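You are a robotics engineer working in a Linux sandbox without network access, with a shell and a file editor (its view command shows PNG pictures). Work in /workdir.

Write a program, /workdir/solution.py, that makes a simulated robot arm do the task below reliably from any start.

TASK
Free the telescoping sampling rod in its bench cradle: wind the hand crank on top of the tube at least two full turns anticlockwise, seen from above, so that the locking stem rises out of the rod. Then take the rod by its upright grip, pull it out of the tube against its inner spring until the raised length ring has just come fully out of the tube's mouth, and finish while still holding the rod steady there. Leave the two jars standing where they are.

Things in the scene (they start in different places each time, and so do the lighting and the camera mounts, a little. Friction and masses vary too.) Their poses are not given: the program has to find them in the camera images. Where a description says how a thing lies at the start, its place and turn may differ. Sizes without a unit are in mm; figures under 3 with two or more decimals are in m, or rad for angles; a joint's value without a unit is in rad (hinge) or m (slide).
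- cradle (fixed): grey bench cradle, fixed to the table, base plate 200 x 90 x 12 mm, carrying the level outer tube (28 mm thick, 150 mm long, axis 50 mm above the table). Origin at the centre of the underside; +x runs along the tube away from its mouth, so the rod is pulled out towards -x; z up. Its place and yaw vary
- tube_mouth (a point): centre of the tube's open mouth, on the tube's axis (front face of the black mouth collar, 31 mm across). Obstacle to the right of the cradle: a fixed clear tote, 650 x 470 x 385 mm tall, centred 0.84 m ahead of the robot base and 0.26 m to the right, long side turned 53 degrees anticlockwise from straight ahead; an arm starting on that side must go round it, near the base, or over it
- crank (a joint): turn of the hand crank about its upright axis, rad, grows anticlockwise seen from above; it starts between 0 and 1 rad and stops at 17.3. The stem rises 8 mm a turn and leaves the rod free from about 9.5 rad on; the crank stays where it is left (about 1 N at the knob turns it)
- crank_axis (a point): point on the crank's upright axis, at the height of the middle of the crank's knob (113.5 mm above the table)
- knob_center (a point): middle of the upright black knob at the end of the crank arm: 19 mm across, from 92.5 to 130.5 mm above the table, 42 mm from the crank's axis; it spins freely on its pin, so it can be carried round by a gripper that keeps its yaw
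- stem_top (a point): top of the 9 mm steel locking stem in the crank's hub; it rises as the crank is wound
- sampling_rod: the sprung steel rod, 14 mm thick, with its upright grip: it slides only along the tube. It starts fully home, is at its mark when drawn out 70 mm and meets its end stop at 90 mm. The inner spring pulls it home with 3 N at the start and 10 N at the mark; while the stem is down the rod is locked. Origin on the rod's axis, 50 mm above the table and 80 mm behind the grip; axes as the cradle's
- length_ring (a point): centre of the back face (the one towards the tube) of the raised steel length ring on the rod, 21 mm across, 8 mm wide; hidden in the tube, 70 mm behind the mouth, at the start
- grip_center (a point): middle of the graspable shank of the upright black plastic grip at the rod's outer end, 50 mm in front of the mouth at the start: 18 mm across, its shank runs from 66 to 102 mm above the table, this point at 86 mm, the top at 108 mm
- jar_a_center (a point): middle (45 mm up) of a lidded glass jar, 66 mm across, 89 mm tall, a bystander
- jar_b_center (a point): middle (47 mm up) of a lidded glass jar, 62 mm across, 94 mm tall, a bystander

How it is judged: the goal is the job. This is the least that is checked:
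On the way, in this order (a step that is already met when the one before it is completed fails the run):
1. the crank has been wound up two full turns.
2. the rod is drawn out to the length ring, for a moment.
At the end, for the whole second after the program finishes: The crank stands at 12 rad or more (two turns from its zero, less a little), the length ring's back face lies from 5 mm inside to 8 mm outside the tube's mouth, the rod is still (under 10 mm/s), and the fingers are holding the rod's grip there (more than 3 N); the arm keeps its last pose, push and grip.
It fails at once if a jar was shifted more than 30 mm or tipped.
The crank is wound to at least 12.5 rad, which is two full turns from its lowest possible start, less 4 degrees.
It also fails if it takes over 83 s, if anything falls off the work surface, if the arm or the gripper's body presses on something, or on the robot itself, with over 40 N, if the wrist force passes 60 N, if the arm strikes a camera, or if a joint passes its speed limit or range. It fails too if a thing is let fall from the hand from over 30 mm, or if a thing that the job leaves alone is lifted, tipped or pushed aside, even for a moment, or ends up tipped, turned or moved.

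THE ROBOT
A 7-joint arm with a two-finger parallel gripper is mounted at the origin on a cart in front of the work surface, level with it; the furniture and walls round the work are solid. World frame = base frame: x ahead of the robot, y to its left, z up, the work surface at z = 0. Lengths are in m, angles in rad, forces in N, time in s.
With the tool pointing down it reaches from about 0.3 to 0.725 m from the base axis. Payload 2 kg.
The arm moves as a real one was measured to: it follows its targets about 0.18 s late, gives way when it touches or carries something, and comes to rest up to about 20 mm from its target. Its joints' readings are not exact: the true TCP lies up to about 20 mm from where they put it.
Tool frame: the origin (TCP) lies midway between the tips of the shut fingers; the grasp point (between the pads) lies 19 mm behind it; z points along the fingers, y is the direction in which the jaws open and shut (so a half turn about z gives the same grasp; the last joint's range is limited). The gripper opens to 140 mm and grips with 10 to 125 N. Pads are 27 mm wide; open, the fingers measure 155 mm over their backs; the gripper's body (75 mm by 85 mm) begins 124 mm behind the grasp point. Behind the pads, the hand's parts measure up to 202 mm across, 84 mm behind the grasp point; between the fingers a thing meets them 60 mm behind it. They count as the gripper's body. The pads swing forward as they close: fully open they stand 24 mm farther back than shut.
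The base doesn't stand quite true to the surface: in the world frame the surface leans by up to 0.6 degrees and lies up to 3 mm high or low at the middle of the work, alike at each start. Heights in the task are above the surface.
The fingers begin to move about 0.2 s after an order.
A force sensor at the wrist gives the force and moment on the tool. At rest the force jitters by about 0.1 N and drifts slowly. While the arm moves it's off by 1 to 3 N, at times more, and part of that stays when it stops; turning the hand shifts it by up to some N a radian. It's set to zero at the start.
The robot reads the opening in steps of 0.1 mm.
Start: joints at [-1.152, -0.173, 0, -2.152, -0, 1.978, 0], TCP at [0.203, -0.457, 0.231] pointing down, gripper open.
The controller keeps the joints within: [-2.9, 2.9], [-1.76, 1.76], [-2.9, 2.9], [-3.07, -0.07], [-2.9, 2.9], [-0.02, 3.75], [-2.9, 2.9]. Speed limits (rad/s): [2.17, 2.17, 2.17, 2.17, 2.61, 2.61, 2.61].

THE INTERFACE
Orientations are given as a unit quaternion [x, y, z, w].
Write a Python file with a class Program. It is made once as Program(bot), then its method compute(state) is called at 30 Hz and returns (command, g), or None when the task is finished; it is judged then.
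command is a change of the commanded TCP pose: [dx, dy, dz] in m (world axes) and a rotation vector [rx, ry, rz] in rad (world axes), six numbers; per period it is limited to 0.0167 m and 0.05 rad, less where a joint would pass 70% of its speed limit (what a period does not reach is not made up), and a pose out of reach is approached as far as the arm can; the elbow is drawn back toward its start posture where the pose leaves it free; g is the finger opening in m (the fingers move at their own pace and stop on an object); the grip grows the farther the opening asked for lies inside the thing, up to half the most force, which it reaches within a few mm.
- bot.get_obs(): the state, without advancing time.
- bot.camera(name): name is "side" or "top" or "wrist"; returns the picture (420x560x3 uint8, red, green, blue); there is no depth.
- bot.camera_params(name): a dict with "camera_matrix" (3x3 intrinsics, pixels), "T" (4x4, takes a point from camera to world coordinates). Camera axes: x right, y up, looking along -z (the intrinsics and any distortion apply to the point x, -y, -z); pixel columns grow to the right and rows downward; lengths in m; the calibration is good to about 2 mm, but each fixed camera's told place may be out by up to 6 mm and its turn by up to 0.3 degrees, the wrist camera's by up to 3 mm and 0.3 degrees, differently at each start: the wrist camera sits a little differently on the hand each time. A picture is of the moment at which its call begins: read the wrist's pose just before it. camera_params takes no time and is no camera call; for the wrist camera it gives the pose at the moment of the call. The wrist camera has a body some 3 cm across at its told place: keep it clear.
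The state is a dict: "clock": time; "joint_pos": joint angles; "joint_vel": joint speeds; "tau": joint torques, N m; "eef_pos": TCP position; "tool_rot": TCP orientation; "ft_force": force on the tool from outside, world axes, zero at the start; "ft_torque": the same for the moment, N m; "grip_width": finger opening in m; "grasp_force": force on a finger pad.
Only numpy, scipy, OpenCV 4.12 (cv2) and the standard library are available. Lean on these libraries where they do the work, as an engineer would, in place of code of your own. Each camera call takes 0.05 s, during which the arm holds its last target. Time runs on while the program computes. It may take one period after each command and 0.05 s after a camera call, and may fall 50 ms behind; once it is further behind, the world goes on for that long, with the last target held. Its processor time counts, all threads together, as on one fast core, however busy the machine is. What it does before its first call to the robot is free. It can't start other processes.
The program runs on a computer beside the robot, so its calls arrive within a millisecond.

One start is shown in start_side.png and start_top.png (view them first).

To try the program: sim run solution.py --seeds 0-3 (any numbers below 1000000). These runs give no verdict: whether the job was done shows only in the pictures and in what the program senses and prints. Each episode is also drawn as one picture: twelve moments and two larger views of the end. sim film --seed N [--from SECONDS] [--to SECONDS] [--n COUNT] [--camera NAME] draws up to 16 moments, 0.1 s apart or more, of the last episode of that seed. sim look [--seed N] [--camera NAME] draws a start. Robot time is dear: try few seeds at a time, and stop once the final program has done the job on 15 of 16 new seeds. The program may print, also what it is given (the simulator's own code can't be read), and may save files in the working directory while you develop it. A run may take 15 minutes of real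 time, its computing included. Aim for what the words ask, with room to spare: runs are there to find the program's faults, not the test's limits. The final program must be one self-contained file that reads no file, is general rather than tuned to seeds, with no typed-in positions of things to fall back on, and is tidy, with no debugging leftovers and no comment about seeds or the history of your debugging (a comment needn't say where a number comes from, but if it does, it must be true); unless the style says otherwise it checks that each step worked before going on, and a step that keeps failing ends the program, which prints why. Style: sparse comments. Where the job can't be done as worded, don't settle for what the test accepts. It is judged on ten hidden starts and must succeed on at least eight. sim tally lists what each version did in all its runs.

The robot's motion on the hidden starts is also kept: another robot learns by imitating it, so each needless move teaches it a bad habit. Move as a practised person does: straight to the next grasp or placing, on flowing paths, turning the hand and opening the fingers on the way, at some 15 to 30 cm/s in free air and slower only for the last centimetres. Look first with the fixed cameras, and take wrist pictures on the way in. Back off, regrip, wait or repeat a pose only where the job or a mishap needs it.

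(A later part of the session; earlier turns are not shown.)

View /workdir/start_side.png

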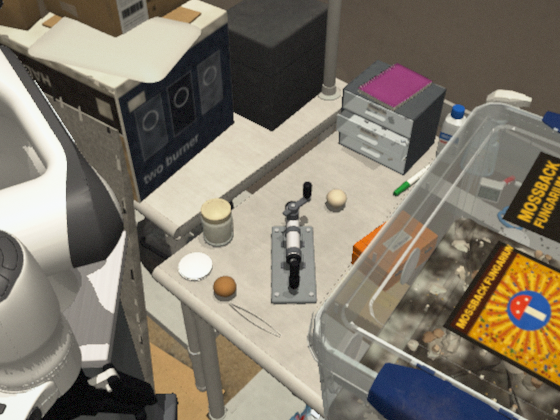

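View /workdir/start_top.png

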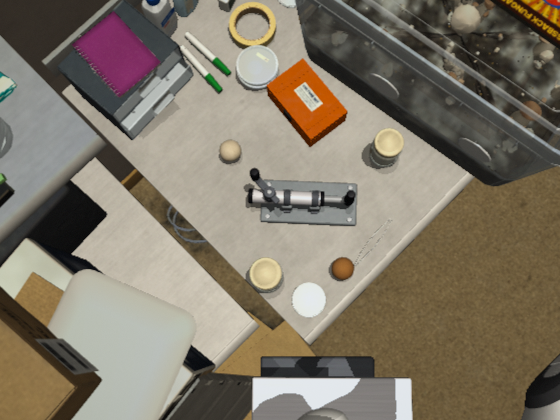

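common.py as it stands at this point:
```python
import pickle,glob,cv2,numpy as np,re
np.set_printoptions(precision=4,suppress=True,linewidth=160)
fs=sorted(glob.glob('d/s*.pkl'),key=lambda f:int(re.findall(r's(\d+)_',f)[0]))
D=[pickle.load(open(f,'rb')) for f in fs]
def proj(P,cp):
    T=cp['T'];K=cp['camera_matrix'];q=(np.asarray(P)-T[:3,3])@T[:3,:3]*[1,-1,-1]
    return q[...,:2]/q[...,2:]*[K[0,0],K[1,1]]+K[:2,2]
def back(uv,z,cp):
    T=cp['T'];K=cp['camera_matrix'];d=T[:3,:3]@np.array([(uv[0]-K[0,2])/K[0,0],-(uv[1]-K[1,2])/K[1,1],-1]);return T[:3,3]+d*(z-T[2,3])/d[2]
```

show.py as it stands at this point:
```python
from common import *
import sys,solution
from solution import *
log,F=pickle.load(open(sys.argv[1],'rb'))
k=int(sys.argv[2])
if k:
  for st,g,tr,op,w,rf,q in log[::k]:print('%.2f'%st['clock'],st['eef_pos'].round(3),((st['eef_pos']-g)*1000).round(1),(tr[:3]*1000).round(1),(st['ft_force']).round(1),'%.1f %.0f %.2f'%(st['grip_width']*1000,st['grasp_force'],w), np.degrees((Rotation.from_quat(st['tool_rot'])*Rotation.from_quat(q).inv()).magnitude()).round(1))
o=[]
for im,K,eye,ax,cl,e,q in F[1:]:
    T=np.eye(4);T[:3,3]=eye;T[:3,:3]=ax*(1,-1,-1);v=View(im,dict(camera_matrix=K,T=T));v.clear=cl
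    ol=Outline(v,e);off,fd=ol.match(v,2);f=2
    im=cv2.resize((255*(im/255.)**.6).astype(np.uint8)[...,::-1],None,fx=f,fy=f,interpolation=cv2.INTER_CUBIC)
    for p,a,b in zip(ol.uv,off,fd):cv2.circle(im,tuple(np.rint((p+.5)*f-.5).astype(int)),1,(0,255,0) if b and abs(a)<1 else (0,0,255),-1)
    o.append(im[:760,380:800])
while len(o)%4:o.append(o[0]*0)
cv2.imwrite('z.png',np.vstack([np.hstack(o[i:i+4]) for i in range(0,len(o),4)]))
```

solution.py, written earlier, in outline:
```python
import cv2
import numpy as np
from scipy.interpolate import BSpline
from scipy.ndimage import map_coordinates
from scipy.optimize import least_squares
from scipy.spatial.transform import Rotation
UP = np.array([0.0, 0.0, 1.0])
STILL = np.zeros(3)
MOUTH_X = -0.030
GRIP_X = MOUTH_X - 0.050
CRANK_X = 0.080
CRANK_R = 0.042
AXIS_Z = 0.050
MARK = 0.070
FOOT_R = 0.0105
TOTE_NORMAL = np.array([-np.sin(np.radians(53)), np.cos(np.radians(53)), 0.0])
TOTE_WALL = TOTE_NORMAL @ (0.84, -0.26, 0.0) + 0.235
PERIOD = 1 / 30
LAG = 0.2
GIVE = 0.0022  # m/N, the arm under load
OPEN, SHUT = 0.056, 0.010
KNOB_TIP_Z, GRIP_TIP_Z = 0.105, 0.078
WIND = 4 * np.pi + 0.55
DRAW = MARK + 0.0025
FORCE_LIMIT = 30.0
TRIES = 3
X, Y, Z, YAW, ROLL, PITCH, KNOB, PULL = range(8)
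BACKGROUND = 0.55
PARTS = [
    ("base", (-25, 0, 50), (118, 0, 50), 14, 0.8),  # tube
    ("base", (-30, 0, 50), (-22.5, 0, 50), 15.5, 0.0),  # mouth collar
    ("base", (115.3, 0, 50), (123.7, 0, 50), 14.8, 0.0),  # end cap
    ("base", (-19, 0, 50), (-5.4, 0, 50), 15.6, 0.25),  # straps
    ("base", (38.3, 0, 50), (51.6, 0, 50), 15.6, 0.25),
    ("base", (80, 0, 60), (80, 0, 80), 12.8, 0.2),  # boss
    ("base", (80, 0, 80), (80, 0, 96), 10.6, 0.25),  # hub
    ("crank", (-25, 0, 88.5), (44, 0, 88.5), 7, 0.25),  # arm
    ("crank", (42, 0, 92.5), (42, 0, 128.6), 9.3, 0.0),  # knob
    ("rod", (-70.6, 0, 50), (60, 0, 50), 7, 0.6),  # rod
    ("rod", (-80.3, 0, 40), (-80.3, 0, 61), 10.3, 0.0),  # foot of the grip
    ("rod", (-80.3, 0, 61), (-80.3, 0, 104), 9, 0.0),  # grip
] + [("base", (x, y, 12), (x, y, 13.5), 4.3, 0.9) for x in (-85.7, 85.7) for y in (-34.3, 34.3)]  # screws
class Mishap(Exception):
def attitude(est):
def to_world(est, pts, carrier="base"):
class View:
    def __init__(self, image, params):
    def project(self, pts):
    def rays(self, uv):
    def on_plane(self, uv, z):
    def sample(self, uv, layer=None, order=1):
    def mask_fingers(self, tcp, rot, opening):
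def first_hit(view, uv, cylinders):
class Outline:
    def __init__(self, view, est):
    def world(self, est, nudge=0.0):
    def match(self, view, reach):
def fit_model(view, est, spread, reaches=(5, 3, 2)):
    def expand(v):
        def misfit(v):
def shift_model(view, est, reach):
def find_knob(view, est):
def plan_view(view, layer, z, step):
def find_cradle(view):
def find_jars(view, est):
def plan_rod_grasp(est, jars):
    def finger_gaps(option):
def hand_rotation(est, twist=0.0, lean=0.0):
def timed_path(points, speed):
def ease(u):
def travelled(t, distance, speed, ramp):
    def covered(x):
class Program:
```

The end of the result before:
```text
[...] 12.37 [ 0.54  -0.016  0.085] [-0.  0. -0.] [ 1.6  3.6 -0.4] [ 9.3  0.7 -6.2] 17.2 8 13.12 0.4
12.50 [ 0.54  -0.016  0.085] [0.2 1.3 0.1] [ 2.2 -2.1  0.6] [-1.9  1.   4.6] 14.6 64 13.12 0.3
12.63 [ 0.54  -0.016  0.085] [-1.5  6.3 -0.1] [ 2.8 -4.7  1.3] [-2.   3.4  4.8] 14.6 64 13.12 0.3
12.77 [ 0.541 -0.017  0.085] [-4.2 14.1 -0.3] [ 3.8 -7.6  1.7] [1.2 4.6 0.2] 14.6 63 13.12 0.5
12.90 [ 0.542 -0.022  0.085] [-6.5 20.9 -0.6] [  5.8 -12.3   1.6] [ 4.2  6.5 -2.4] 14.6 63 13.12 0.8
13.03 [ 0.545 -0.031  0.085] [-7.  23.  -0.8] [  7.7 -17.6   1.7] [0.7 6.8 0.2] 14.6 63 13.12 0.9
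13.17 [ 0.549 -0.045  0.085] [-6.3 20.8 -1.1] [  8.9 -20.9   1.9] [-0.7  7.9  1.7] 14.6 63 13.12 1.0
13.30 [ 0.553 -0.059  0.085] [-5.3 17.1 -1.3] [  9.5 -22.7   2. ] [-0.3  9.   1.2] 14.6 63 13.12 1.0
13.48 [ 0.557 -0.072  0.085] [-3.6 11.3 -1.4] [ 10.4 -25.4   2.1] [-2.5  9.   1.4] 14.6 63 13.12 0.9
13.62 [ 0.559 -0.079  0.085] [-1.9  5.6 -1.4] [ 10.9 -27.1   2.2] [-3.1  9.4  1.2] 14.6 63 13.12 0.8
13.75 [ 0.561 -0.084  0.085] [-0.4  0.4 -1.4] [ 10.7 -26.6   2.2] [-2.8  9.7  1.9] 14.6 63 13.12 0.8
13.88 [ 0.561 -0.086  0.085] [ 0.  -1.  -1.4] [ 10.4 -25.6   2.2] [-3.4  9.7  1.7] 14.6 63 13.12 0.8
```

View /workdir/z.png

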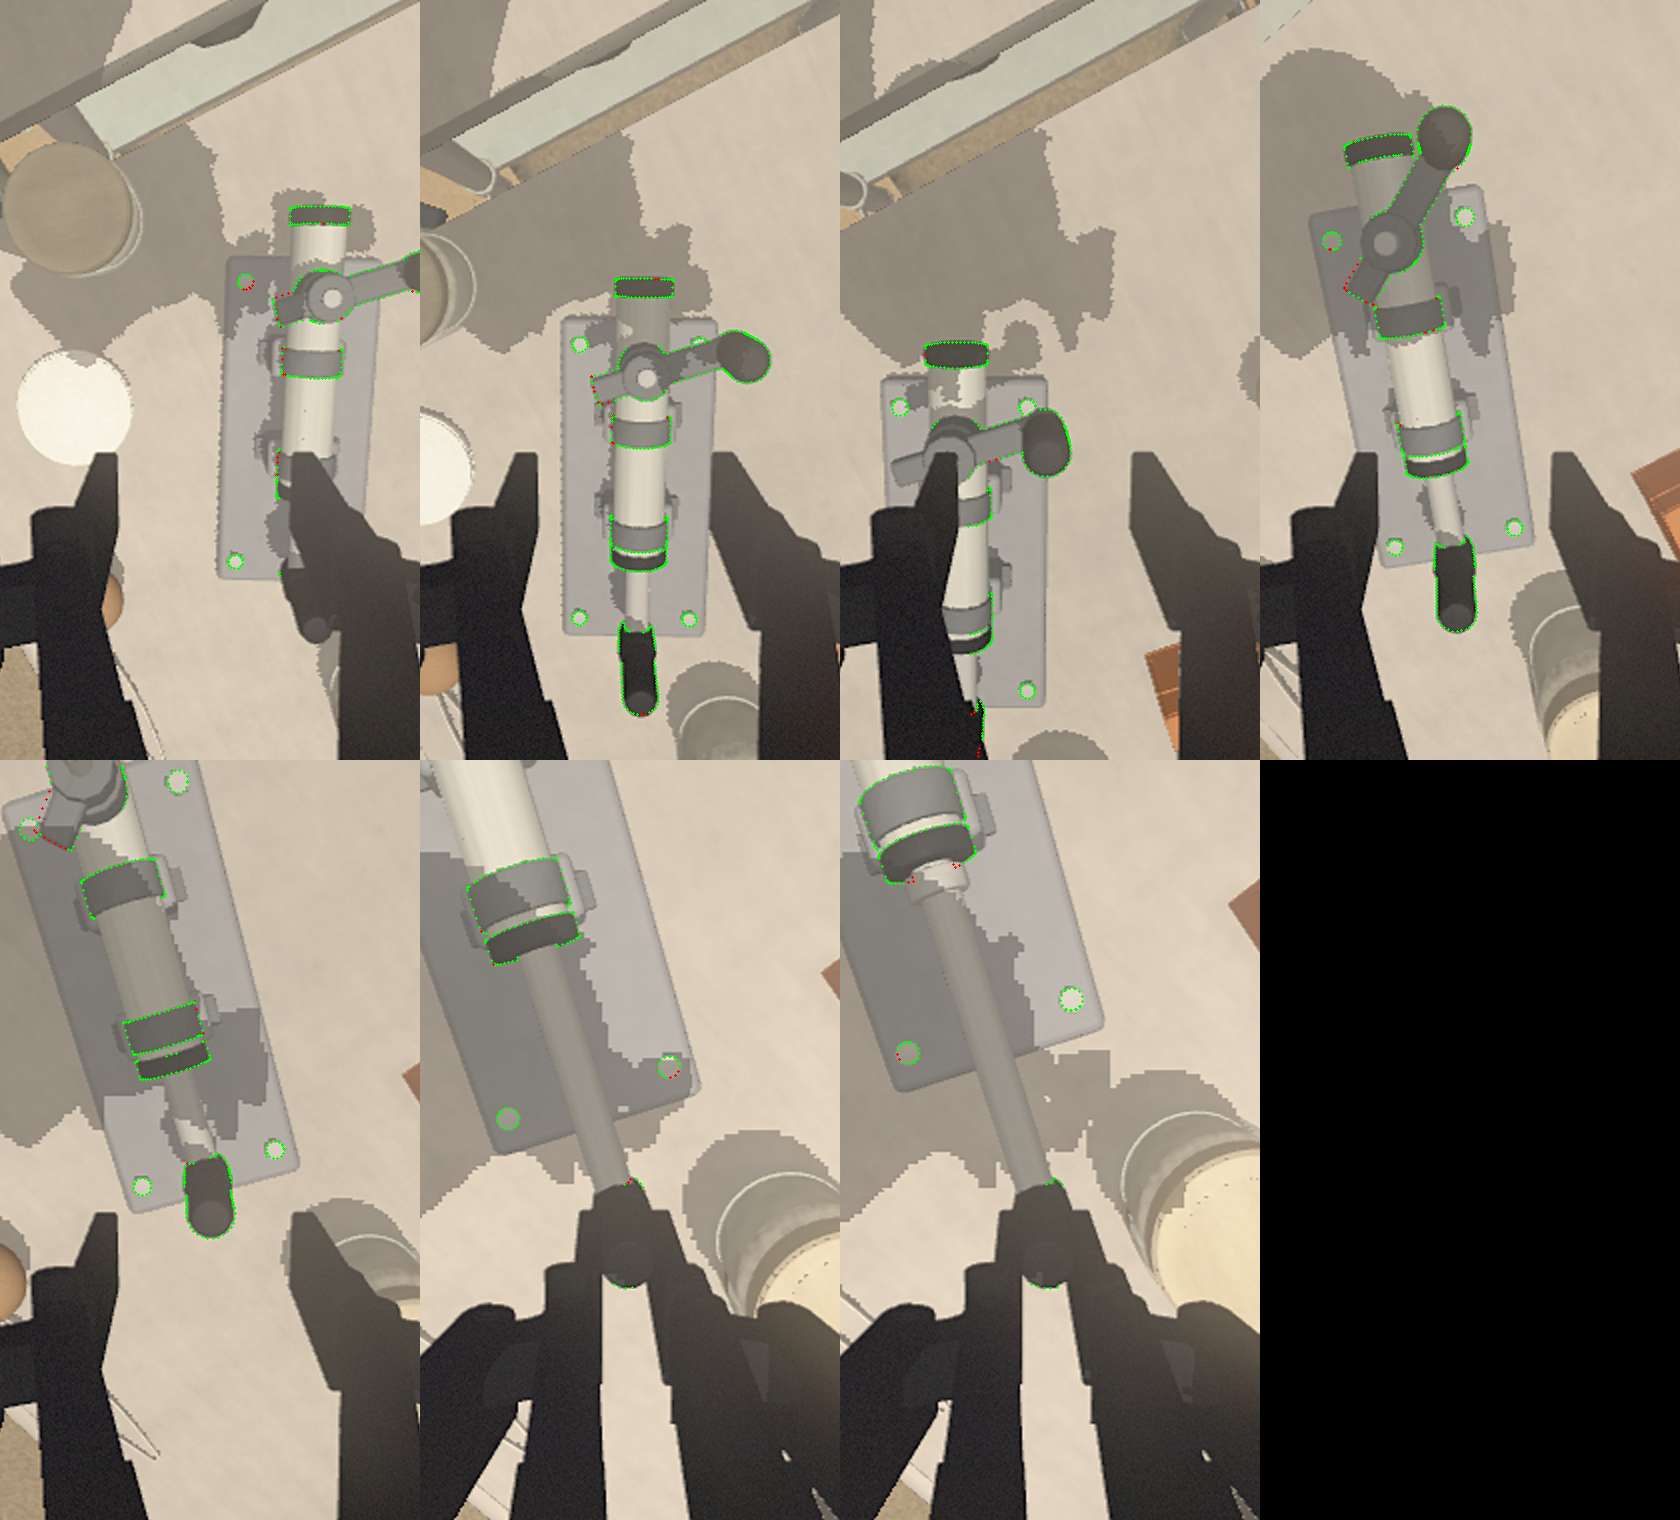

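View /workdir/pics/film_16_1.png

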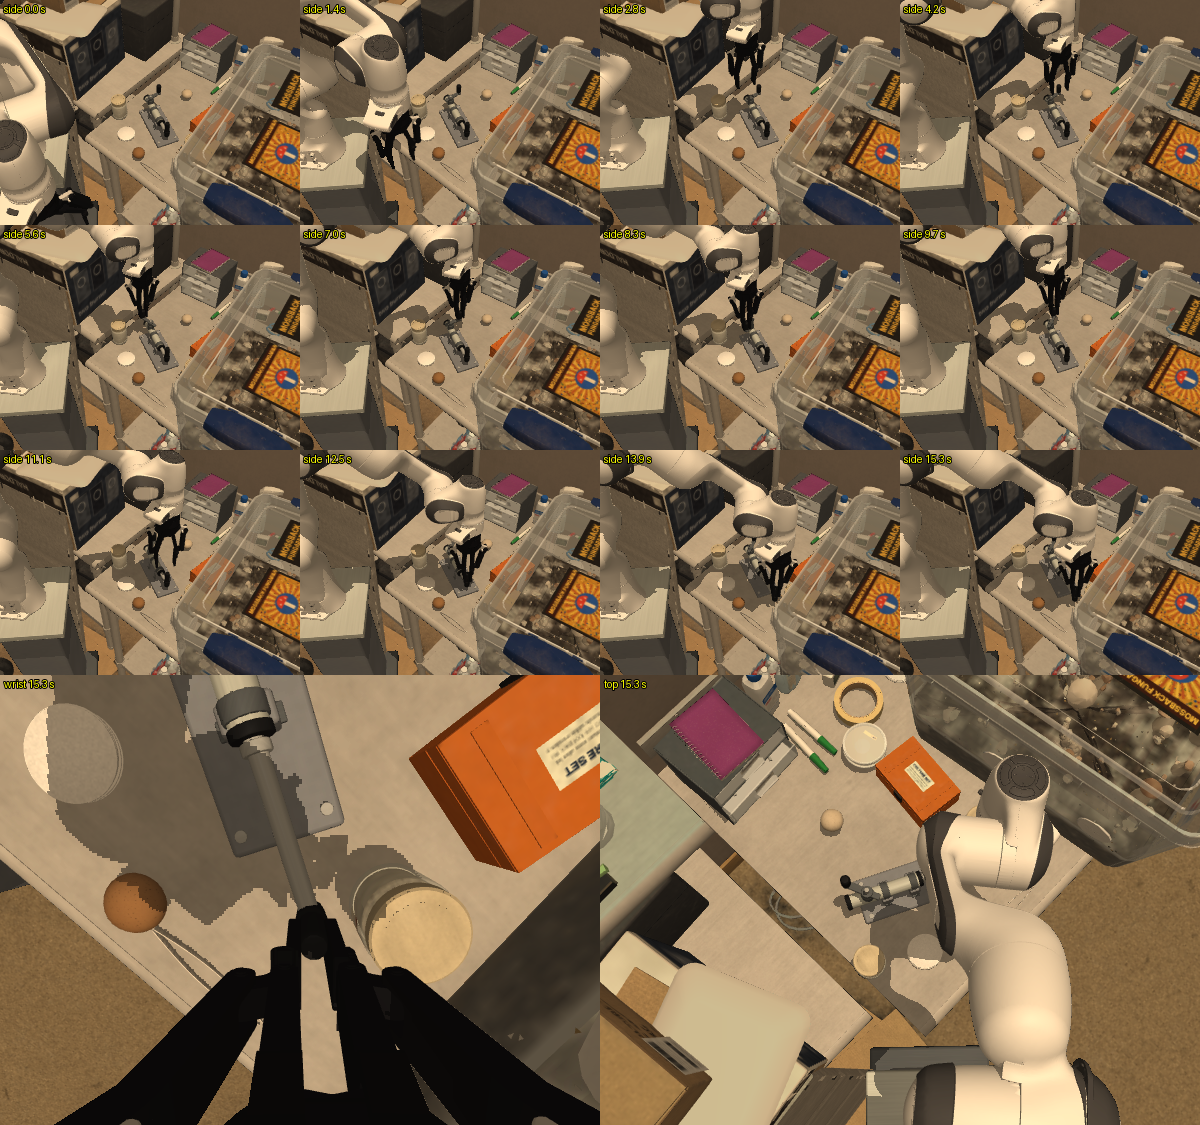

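```bash
cd /workdir; cat > ring.py <<'E'
from common import *
import sys
from solution import *
o=[]
for fn in sys.argv[1:]:
    log,F=pickle.load(open(fn,'rb'));im,K,eye,ax,cl,e,q=F[-1]
    T=np.eye(4);T[:3,3]=eye;T[:3,:3]=ax*(1,-1,-1);v=View(im,dict(camera_matrix=K,T=T));v.clear=cl
    c=v.project(to_world(e,(-.034,0,.055)));f=7;u0,v0=(c-30).astype(int);v0=max(v0,0)
    z=cv2.resize((255*(im/255.)**.7).astype(np.uint8)[v0:v0+60,u0:u0+60,::-1],None,fx=f,fy=f,interpolation=cv2.INTER_CUBIC)
    a=np.linspace(0,np.pi,9)
    for x,col in((.040,(0,0,255)),(.032,(0,255,0))):
        for p in v.project(to_world(e,np.c_[x+0*a,.0105*np.cos(a),.05+.0105*np.sin(a)],'rod')):cv2.circle(z,tuple(np.rint((p-(u0,v0)+.5)*f).astype(int)),1,col,-1)
    cv2.putText(z,'%s %.1f'%(fn[4:-4],e[PULL]*1e3),(5,410),0,.6,(255,0,0),2);o.append(z)
while len(o)%4:o.append(o[0]*0)
cv2.imwrite('z.png',np.vstack([np.hstack(o[i:i+4]) for i in range(0,len(o),4)]))
E
python3 ring.py d/r_*; sim run dev.py --seeds 3-5
```

View /workdir/z.png

```text
seed 3: ran (14.92 s, 0.08 s of it while the program computed)
  peaks (forces smoothed over 0.04 s; joint_speed as a share of its limit): {'wrist_N': 14.11, 'joint_speed': 0.33}
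  printed:
    fit [ 0.5527  0.0271  0.      1.6313  0.      0.     -1.4687  0.    ] 0.95
    fit [ 0.5649  0.0161  0.0057  1.6127 -0.0246  0.0285 -1.4855  0.    ] 0.91
    fit [ 0.5654  0.017   0.0058  1.6109 -0.0252  0.0339 -1.4857  0.    ] 0.92
    fit [ 0.5648  0.0188  0.0062  1.611  -0.0241  0.0248 -1.4654  0.    ] 0.83
    knob t 4.02 lat 7.5 zmin 0.7 Fmax 2.1
    fit [ 0.5661  0.0193  0.0064  1.6129 -0.0321  0.0272 11.7746  0.    ] 0.93
    fit [ 0.5664  0.0206  0.006   1.6152 -0.0339  0.0237 11.8243  0.    ] 0.93
    grip t 11.72 lat 6.6 zmin 3.2 Fmax 3.3
    fit [ 0.5652  0.0227  0.0071  1.6145 -0.0326  0.0179 11.8243  0.0399] 0.8
    pull 39.9 -> 40.1 at 12.95
    fit [ 0.5649  0.0218  0.0054  1.6132 -0.0197  0.0248 11.8243  0.0644] 0.8
    pull 64.4 -> 64.2 at 13.57
    Wound 2.09 turns; the ring stands -5.8 mm from the mouth.
    /workdir/d/r_552_27.pkl (0.3, np.float64(0.20700083981779605), 0.005, np.float64(0.064))
seed 4: ran (17.39 s, 0.06 s of it while the program computed)
  peaks (forces smoothed over 0.04 s; joint_speed as a share of its limit): {'wrist_N': 11.04, 'joint_speed': 0.42}
  printed:
    fit [ 0.4734  0.133   0.      1.2743  0.      0.     -0.956   0.    ] 0.87
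    fit [ 0.4933  0.1202  0.0012  1.264  -0.0332  0.0078 -0.9605  0.    ] 0.92
    fit [ 0.4941  0.1217  0.0007  1.2638 -0.0326  0.0097 -0.9606  0.    ] 0.95
    fit [ 0.4932  0.1228 -0.0007  1.2629 -0.0261  0.0083 -0.9517  0.    ] 0.84
    knob t 4.99 lat 8.2 zmin -5.3 Fmax 1.7
    fit [ 0.4936  0.1224  0.0006  1.2665 -0.0333  0.0105 12.2465  0.    ] 0.94
    fit [ 0.493   0.1229  0.0016  1.2668 -0.0315  0.0102 12.2353  0.    ] 0.88
    grip t 12.69 lat 8.1 zmin 3.1 Fmax 3.0
    fit [ 0.492   0.1238 -0.0009  1.2692 -0.0268  0.0096 12.2353  0.0446] 0.94
    pull 44.6 -> 44.6 at 13.96
    fit [ 0.4915  0.1238 -0.0013  1.2717 -0.0221  0.008  12.2353  0.0732] 0.92
    pull 73.2 -> 73.0 at 16.04
    Wound 2.09 turns; the ring stands +3.0 mm from the mouth.
    /workdir/d/r_473_132.pkl (0.0, np.float64(0.0), 0.0, 0.07250000000000001)
seed 5: ran (17.31 s, 0.07 s of it while the program computed)
  peaks (forces smoothed over 0.04 s; joint_speed as a share of its limit): {'wrist_N': 34.63, 'joint_speed': 0.49}
  printed:
    fit [ 0.5452  0.1743  0.      1.4196  0.      0.     -1.5145  0.    ] 0.95
    fit [ 0.5641  0.1643  0.0034  1.4004 -0.0384  0.0192 -1.5341  0.    ] 0.93
    fit [ 0.5639  0.1656  0.0023  1.3997 -0.0348  0.0194 -1.5282  0.    ] 0.98
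    fit [ 0.5625  0.1668  0.0018  1.3986 -0.0333  0.0155 -1.5064  0.    ] 0.87
    knob t 5.01 lat 9.1 zmin -6.8 Fmax 2.2
    Trying again: too much force while reaching
    fit [ 0.5637  0.1654  0.0034  1.4021 -0.0316  0.015  11.7203  0.    ] 0.95
    fit [ 0.5632  0.1665  0.0036  1.4042 -0.0339  0.0113 11.6877  0.    ] 0.95
    grip t 14.07 lat 4.6 zmin 3.2 Fmax 3.6
    fit [ 0.5622  0.1673  0.0014  1.4065 -0.0318  0.0115 11.6877  0.0463] 0.96
    pull 46.3 -> 46.9 at 15.38
    fit [ 0.5622  0.1672 -0.0002  1.406  -0.0303  0.0128 11.6877  0.0734] 0.93
    pull 73.4 -> 73.6 at 15.96
    Wound 2.09 turns; the ring stands +3.6 mm from the mouth.
    /workdir/d/r_545_174.pkl (0.0, np.float64(0.0), 0.0, 0.07250000000000001)
seed 3 drawn, picture: /workdir/pics/film_19_3.png
seed 4 drawn, picture: /workdir/pics/film_19_4.png
seed 5 drawn, picture: /workdir/pics/film_19_5.png
3 run
```

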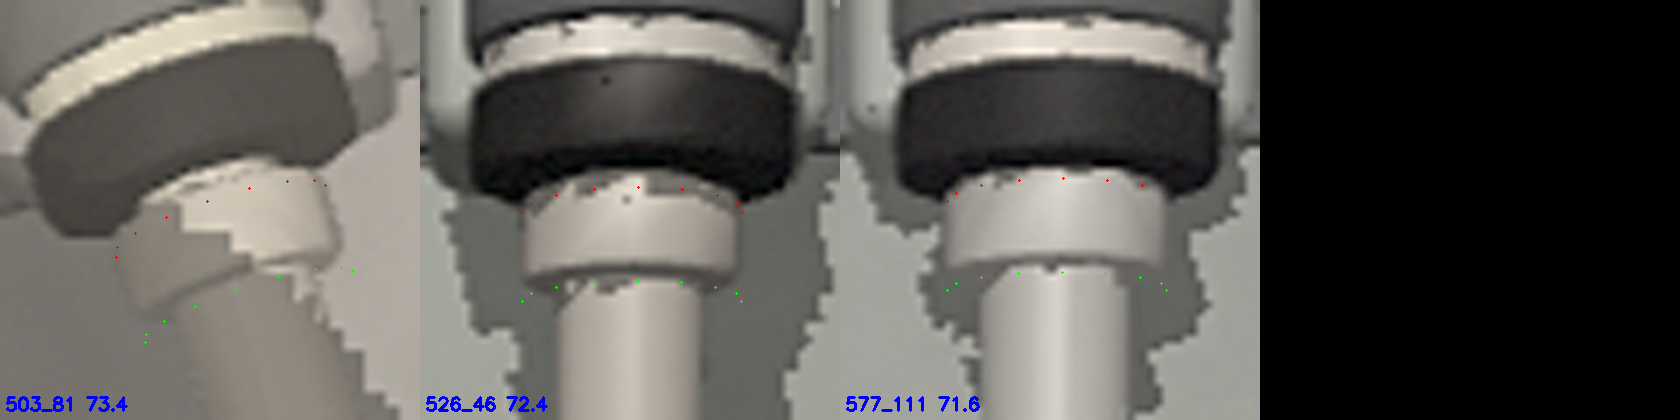

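```bash
cd /workdir; python3 show.py d/r_545_174.pkl 2 | awk '$1>3.3&&$1<5.6 || $1>10&&$1<12.3'; echo; python3 show.py d/r_473_132.pkl 4 | awk '$1>3&&$1<5.3 || $1>13.5'; sim film --seed 5 --from 10.6 --to 11.8 --n 12 --camera wrist
```

View /workdir/pics/film_19_3.png

```text
3.31 [0.573 0.196 0.198] [-32.1 -32.6  19.7] [16.8 13.  -3.3] [-0.7 -1.   2.2] 56.0 0 0.00 1.4
3.42 [0.595 0.218 0.191] [-16.4 -18.8  27. ] [15.2 12.  -4.2] [-0.4  0.3  0.6] 56.0 0 0.00 1.1
3.49 [0.603 0.229 0.184] [ -9.9 -10.1  28.4] [14.1 10.3 -4.6] [-0.9  0.1  0.8] 56.0 0 0.00 1.2
3.56 [0.609 0.237 0.175] [-5.  -3.5 26.6] [13.1  8.9 -4.6] [1.5 0.1 1.3] 56.0 0 0.00 1.2
3.62 [0.612 0.242 0.164] [-2.5  0.5 22.1] [12.7  7.8 -3.6] [-0.1  0.7 -0.7] 56.0 0 0.00 1.1
3.74 [0.614 0.245 0.145] [-0.5  3.1 12.5] [12.9  7.  -0.7] [ 1.5 -0.1 -1.6] 56.0 0 0.00 1.6
3.81 [0.615 0.246 0.137] [0.2 3.1 9.1] [13.   6.6  1.2] [ 0.6  0.2 -1.2] 56.0 0 0.00 1.8
3.88 [0.616 0.246 0.131] [1.5 2.8 7.5] [12.5  6.5  2.2] [ 0.5  0.2 -1.3] 56.0 0 0.00 1.8
3.94 [0.618 0.245 0.128] [3.3 2.1 7.3] [11.6  6.6  2.4] [-0.  -0.3 -0.2] 56.0 0 0.00 1.7
4.01 [0.62  0.245 0.125] [5.1 1.6 8.1] [10.3  6.9  1.7] [ 0.9 -0.4 -0.3] 56.0 0 0.00 1.5
4.08 [0.622 0.245 0.124] [6.8 1.5 9.4] [8.8 6.9 0.6] [ 1.1 -0.1  0.6] 56.0 0 0.00 1.2
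4.14 [0.623 0.245 0.122] [ 8.1  2.  10. ] [ 7.3  6.7 -0.5] [ 0.  -0.4  0.1] 56.0 0 0.00 0.8
4.21 [0.623 0.246 0.119] [8.6 2.8 9.3] [ 6.   6.2 -1.2] [ 0.9 -0.3  0.8] 56.0 0 0.00 0.6
4.28 [0.623 0.247 0.115] [8.4 3.5 7.4] [ 5.1  5.5 -1.1] [-0.   0.4  0.4] 56.0 0 0.00 0.4
4.34 [0.622 0.247 0.111] [7.7 3.8 3.9] [ 4.5  4.9 -0.3] [0.8 0.2 1.2] 56.0 0 0.00 0.4
4.41 [0.622 0.247 0.107] [ 6.7  3.8 -0.3] [4.2 4.5 0.9] [0.7 0.3 0.4] 56.0 0 0.00 0.4
4.47 [0.621 0.247 0.103] [ 5.9  3.5 -3.8] [4.  4.2 2.2] [-0.1  0.9 -0.4] 56.0 0 0.00 0.4
4.54 [0.62  0.247 0.101] [ 5.4  3.2 -6. ] [3.8 4.  3.5] [-0.2 -0.3 -0.5] 56.0 0 0.00 0.5
4.61 [0.62  0.246 0.1  ] [ 5.4  2.8 -6.8] [3.4 3.9 4.7] [ 0.5 -0.2 -0.5] 56.0 0 0.00 0.5
4.67 [0.62  0.246 0.1  ] [ 5.6  2.5 -6.4] [2.8 3.8 5.4] [ 0.7 -0.2 -0.4] 56.0 0 0.00 0.7
4.74 [0.621 0.246 0.102] [ 5.9  2.3 -5.2] [2.1 3.7 5.5] [0.6 0.2 0.3] 56.0 0 0.00 0.8
4.81 [0.621 0.246 0.103] [ 6.   2.2 -3.5] [1.4 3.5 5.2] [ 0.2 -0.2 -0.4] 56.0 0 0.00 1.0
4.88 [0.621 0.246 0.105] [ 5.7  2.2 -2. ] [0.9 3.4 4.7] [-0.3  0.   0. ] 56.0 0 0.00 1.1
4.94 [0.62  0.246 0.106] [ 5.1  2.2 -0.9] [0.6 3.2 4.2] [-0.1  0.2  0.1] 56.0 0 0.00 1.2
5.01 [0.619 0.246 0.106] [ 4.3  2.2 -0.4] [1.8 3.6 3.7] [0.1 0.1 0.2] 56.0 0 0.00 1.3
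5.08 [0.618 0.245 0.106] [ 3.5  2.1 -0.5] [2.7 4.  3.5] [0.2 0.7 0.1] 56.0 0 0.00 1.3
5.14 [0.618 0.245 0.106] [ 3.   1.9 -0.8] [2.9 4.1 3.5] [0.3 0.2 0.3] 56.0 0 0.00 1.3
5.21 [0.618 0.245 0.106] [ 3.   1.8 -1.3] [3.  4.1 3.5] [ 0.4 -0.   0.5] 56.0 0 0.00 1.2
5.28 [0.618 0.245 0.105] [ 3.3  1.6 -1.7] [3.  4.1 3.5] [ 0.4 -0.1  0.2] 42.0 0 0.00 1.1
5.34 [0.616 0.245 0.105] [ 1.7  2.  -2.3] [2.5 4.2 4. ] [-11.9   1.1  13.3] 25.5 8 0.00 1.0
5.41 [0.612 0.248 0.106] [-0.4  0.7  0.9] [2.8 0.1 3.6] [  0.9   0.4 -11.6] 15.7 62 0.02 1.1
5.47 [0.612 0.248 0.105] [-0.  -0.2  0.4] [2.1 0.1 3.2] [-3.6 -0.5  2.4] 15.9 64 0.02 0.9
5.54 [0.612 0.248 0.105] [-0.3 -2.4  0.5] [2.  0.1 3.1] [-1.9  0.   3.2] 15.9 64 0.02 0.7
10.01 [0.608 0.234 0.106] [  0.3 -38.1   2.2] [1.  1.5 5.3] [ 2.2 -3.1  1.3] 15.9 64 12.23 1.1
10.07 [0.61  0.242 0.106] [  5.7 -33.7   2.4] [1.1 1.4 5.3] [ 2.5 -2.9  0.8] 15.9 64 12.44 1.3
10.14 [0.612 0.251 0.106] [  8.8 -27.4   2.6] [1.3 1.3 5.4] [ 3.4 -1.4  1.2] 15.9 64 12.66 1.6
10.21 [0.611 0.259 0.106] [  9.2 -20.4   2.6] [1.3 1.2 5.4] [ 2.7 -1.1  1.1] 15.9 64 12.86 1.8
10.28 [0.609 0.266 0.106] [  8.  -14.2   2.4] [1.4 1.2 5.6] [ 1.2 -1.4  4.7] 15.9 64 13.02 1.8
10.34 [0.608 0.27  0.106] [  6.5 -10.2   2.5] [1.4 1.2 5.7] [1.5 0.  2.4] 15.9 64 13.14 1.8
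10.41 [0.606 0.273 0.106] [ 5.1 -7.5  2.5] [1.5 1.2 5.7] [1.5 0.2 2. ] 15.9 64 13.14 1.7
10.47 [0.606 0.274 0.106] [ 4.4 -6.2  2.4] [1.5 1.2 5.8] [1.7 0.4 2.7] 15.9 64 13.14 1.7
10.54 [0.605 0.275 0.106] [ 4.2 -5.9  2.4] [1.6 1.2 5.9] [2.  0.2 2.9] 15.9 64 13.14 1.6
10.61 [0.605 0.275 0.106] [ 4.  -5.8  2.2] [1.6 1.2 5.9] [-0.1  0.  -0.2] 21.8 0 13.14 1.5
10.68 [0.604 0.274 0.105] [-0.7 -0.2 -2.6] [-1.   4.6  2.7] [ 0.1 -0.   0.1] 38.2 0 13.14 1.2
10.74 [0.603 0.274 0.104] [-1.6 -0.5 -8. ] [-0.2  4.1  2.8] [0.4 0.2 0. ] 54.2 0 13.14 1.0
10.81 [0.603 0.274 0.104] [ -2.   -0.6 -15.8] [0.3 4.1 3.2] [ 0.6  0.  -0. ] 56.0 0 13.14 0.8
10.88 [0.602 0.273 0.104] [ -2.1  -0.2 -25.9] [0.8 4.3 4.3] [ 0.3 -0.1  0.2] 56.0 0 13.14 0.8
10.94 [0.602 0.273 0.104] [ -1.6   3.1 -37.9] [1.3 4.6 6.8] [ 0.4 -0.2  0.1] 56.0 0 13.14 0.7
11.01 [0.601 0.273 0.104] [  1.1  13.9 -47.1] [ 2.   4.9 11.3] [0.2 0.1 0.1] 56.0 0 13.14 0.7
11.07 [0.6   0.271 0.104] [  5.6  28.4 -51.2] [ 2.7  5.5 17.8] [0.7 0.6 0.2] 56.0 0 13.14 0.9
11.14 [0.6   0.268 0.105] [ 10.9  42.3 -52.8] [ 2.7  5.4 26.3] [ 1.1  1.3 -0.4] 56.0 0 13.14 1.3
11.21 [0.6   0.263 0.106] [ 16.6  54.3 -52.8] [ 1.4  3.2 35.1] [ 0.6  0.9 -0.8] 56.0 0 13.14 1.9
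11.28 [0.6   0.261 0.106] [ 21.7  69.6 -52.7] [-1.1 -3.3 42.7] [  4.1  13.  -13.9] 56.0 6 13.14 1.7
11.34 [0.6   0.26  0.107] [ 27.1  85.9 -51.9] [ -4.5 -13.6  49.2] [  5.2  18.  -18.4] 56.0 9 13.14 1.3
11.41 [0.6   0.258 0.108] [ 26.8  84.6 -50.7] [ -8.5 -26.   54.7] [  6.4  26.  -25.4] 56.0 12 13.14 0.5
11.47 [0.596 0.254 0.116] [ 23.5  80.4 -43.8] [-12.1 -39.3  57.2] [ -7.1  17.1 -10.6] 56.0 3 13.14 1.5
11.54 [0.593 0.224 0.14 ] [ 19.9  49.9 -22. ] [-14.5 -42.2  49.4] [ 0.1  2.3 -2.9] 56.0 0 13.14 1.7
11.61 [0.594 0.184 0.173] [20.6 10.4  7.6] [-17.4 -31.   34.8] [3.6 0.7 2.1] 56.0 0 13.14 1.8
11.68 [0.592 0.149 0.201] [ 19.4 -24.8  32.7] [-19.3 -12.5  17.1] [ 2.5 -6.2  5.7] 56.0 0 13.14 2.0
11.74 [0.587 0.128 0.218] [ 14.2 -46.1  45.3] [-19.2   4.9   2.1] [ 1.8 -8.8  4.4] 56.0 0 13.14 2.6
11.81 [0.576 0.124 0.22 ] [  3.  -50.   43.5] [-15.6  15.8  -6.6] [-1.4 -6.9  4.4] 56.0 0 13.14 2.6
11.88 [0.566 0.135 0.211] [ -7.3 -38.6  31. ] [-10.   18.1  -8. ] [-0.5 -5.5  3.7] 56.0 0 13.14 1.7
11.94 [0.558 0.155 0.197] [-15.1 -18.7  13.8] [-4.3 12.9 -3.8] [-0.   0.1  0. ] 56.0 0 13.14 1.1
12.01 [0.553 0.175 0.184] [-20.3   1.2  -2.2] [0.8 3.8 3.2] [-0.1  2.9 -1.1] 56.0 0 13.14 1.2
12.07 [0.55  0.188 0.175] [-22.5  14.2 -13.6] [ 4.8 -5.1 10.6] [-1.2  5.1 -3.4] 56.0 0 13.14 1.7
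12.14 [0.553 0.192 0.172] [-20.1  17.9 -17.8] [  6.9 -10.7  16.4] [-0.8  2.9 -1.8] 56.0 0 13.14 1.9
12.21 [0.561 0.189 0.175] [-12.3  14.8 -16.6] [  5.6 -12.5  18.9] [ 0.8  1.6 -0.4] 56.0 0 13.14 1.3
12.28 [0.569 0.181 0.183] [ -3.5   7.1 -13.7] [  2.2 -10.9  18.2] [ 1.3  1.  -0.5] 56.0 0 13.14 0.8

3.09 [0.509 0.16  0.201] [-35.1 -38.6  22.3] [16.4 17.  -3.2] [-0.8 -1.  -1. ] 56.0 0 0.00 1.0
3.27 [0.539 0.198 0.188] [-13.5 -11.8  31.5] [15.1 14.4 -5.7] [2.3 2.  1. ] 56.0 0 0.00 0.4
3.41 [0.55  0.215 0.168] [-3.9  3.1 26.3] [13.2  8.8 -5.7] [1.7 1.4 1.2] 56.0 0 0.00 0.7
3.59 [0.557 0.217 0.138] [ 2.1  4.2 11.1] [11.1  7.7 -0.6] [ 1.2  1.  -0.8] 56.0 0 0.00 1.7
3.73 [0.559 0.216 0.126] [3.9 2.7 8. ] [9.7 8.  1.3] [ 0.9 -0.3  0.4] 56.0 0 0.00 2.1
3.86 [0.56  0.218 0.122] [4.8 4.1 9.4] [ 8.3  7.2 -0.1] [0.3 0.2 0.3] 56.0 0 0.00 1.9
3.99 [0.559 0.22  0.117] [4.5 6.7 9.4] [ 7.4  5.  -1.9] [ 0.2 -0.   0.2] 56.0 0 0.00 1.5
4.12 [0.558 0.221 0.11 ] [3.2 7.1 5.5] [ 7.2  3.  -1.7] [ 0.6  0.4 -0.4] 56.0 0 0.00 1.1
4.26 [0.557 0.218 0.103] [ 2.3  4.8 -1. ] [ 7.2  2.7 -0.2] [ 0.3  0.1 -0.9] 56.0 0 0.00 0.9
4.39 [0.558 0.216 0.1  ] [ 2.8  2.5 -4. ] [6.6 3.3 1.4] [ 0.2  0.1 -0.3] 56.0 0 0.00 0.7
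4.53 [0.559 0.216 0.099] [ 3.6  2.  -5.1] [5.6 3.3 2.9] [ 0.4  0.4 -0.2] 56.0 0 0.00 0.4
4.66 [0.559 0.216 0.099] [ 3.9  2.1 -5. ] [4.6 2.9 4.1] [ 0.6  0.5 -0.3] 56.0 0 0.00 0.3
4.79 [0.56  0.215 0.101] [ 4.8  1.6 -3.5] [3.4 2.7 4.3] [ 0.3 -0.2  0.6] 56.0 0 0.00 0.6
4.92 [0.56  0.215 0.103] [ 5.1  1.2 -1.8] [2.1 2.7 3.9] [0.5 0.6 0.3] 56.0 0 0.00 0.7
5.06 [0.559 0.214 0.103] [ 4.1  0.8 -1.3] [4.  3.2 3. ] [ 0.2  0.8 -0.2] 56.0 0 0.00 0.8
5.19 [0.559 0.214 0.103] [ 3.7  0.6 -1.6] [4.3 3.3 2.9] [ 0.2  0.6 -0.1] 56.0 0 0.00 1.0
13.56 [0.462 0.041 0.081] [ 6.4 17.9 -0. ] [ -2.6 -13.3   1.6] [0.3 5.5 2.1] 14.8 64 13.12 0.3
13.69 [0.459 0.031 0.081] [ 6.8 19.1 -0.2] [ -3.8 -16.7   1.7] [0.4 7.3 1.9] 14.8 64 13.12 0.3
13.82 [0.455 0.017 0.081] [ 6.3 17.4 -0.3] [ -4.5 -18.9   1.8] [1.4 6.9 0.9] 14.8 64 13.12 0.3
13.96 [0.451 0.004 0.08 ] [ 5.6 15.3 -0.5] [ -4.9 -20.3   1.8] [1.1 8.3 0.4] 14.8 64 13.12 0.3
14.14 [ 0.446 -0.009  0.08 ] [ 4.1 10.6 -0.7] [ -5.7 -22.6   1.8] [ 3.1 10.2 -0.4] 14.8 64 13.12 0.4
14.28 [ 0.444 -0.017  0.08 ] [ 2.2  4.5 -0.7] [ -6.1 -23.9   1.8] [ 2.7  9.7 -1.1] 14.8 64 13.12 0.5
14.41 [ 0.442 -0.023  0.08 ] [ 0.4 -1.2 -0.7] [ -5.7 -22.9   1.8] [ 3.7  9.8 -0.9] 14.8 64 13.12 0.5
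14.54 [ 0.442 -0.025  0.08 ] [-0.1 -2.7 -0.7] [ -5.3 -21.5   1.8] [ 3.6 10.3 -0.9] 14.8 64 13.12 0.5
14.68 [ 0.442 -0.024  0.08 ] [ 0.  -2.5 -0.7] [ -5.1 -20.7   1.8] [ 3.9 10.  -1.5] 14.8 64 13.12 0.5
14.81 [ 0.442 -0.024  0.08 ] [ 0.2 -1.7 -0.7] [ -5.  -20.5   1.7] [ 4.4  9.2 -2.3] 14.8 64 13.12 0.6
14.94 [ 0.442 -0.023  0.08 ] [ 0.4 -1.3 -0.6] [ -4.8 -20.3   1.5] [ 4.7  9.3 -2.9] 14.8 64 13.12 0.6
15.07 [ 0.442 -0.023  0.08 ] [ 0.4 -1.3 -0.6] [ -4.6 -20.    1.2] [ 5.   9.2 -3.2] 14.8 64 13.12 0.6
15.21 [ 0.442 -0.023  0.081] [ 0.4 -1.3 -0.6] [ -4.3 -19.7   0.9] [ 5.3  9.1 -3.5] 14.8 64 13.12 0.6
15.34 [ 0.442 -0.023  0.081] [ 0.4 -1.4 -0.6] [ -4.  -19.4   0.5] [ 5.5  9.  -3.7] 14.8 64 13.12 0.6
15.47 [ 0.442 -0.023  0.081] [ 0.4 -1.4 -0.6] [ -3.6 -19.1   0.1] [ 5.5  9.1 -4. ] 14.8 64 13.12 0.6
15.61 [ 0.442 -0.023  0.081] [ 0.4 -1.4 -0.6] [ -3.3 -18.8  -0.4] [ 5.4  9.1 -3.7] 14.8 64 13.12 0.7
15.74 [ 0.442 -0.023  0.081] [ 0.4 -1.4 -0.6] [ -2.9 -18.5  -0.7] [ 5.4  9.  -3.3] 14.8 64 13.12 0.7
15.88 [ 0.442 -0.023  0.081] [ 0.4 -1.2 -0.6] [ -2.7 -18.3  -1. ] [ 5.4  8.9 -2.8] 14.8 64 13.12 0.7
16.01 [ 0.442 -0.023  0.081] [ 0.5 -0.9 -0.6] [ -2.5 -18.2  -1.2] [ 5.3  8.8 -2.7] 14.8 64 13.12 0.6
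picture: /workdir/pics/part_0_5.png
```

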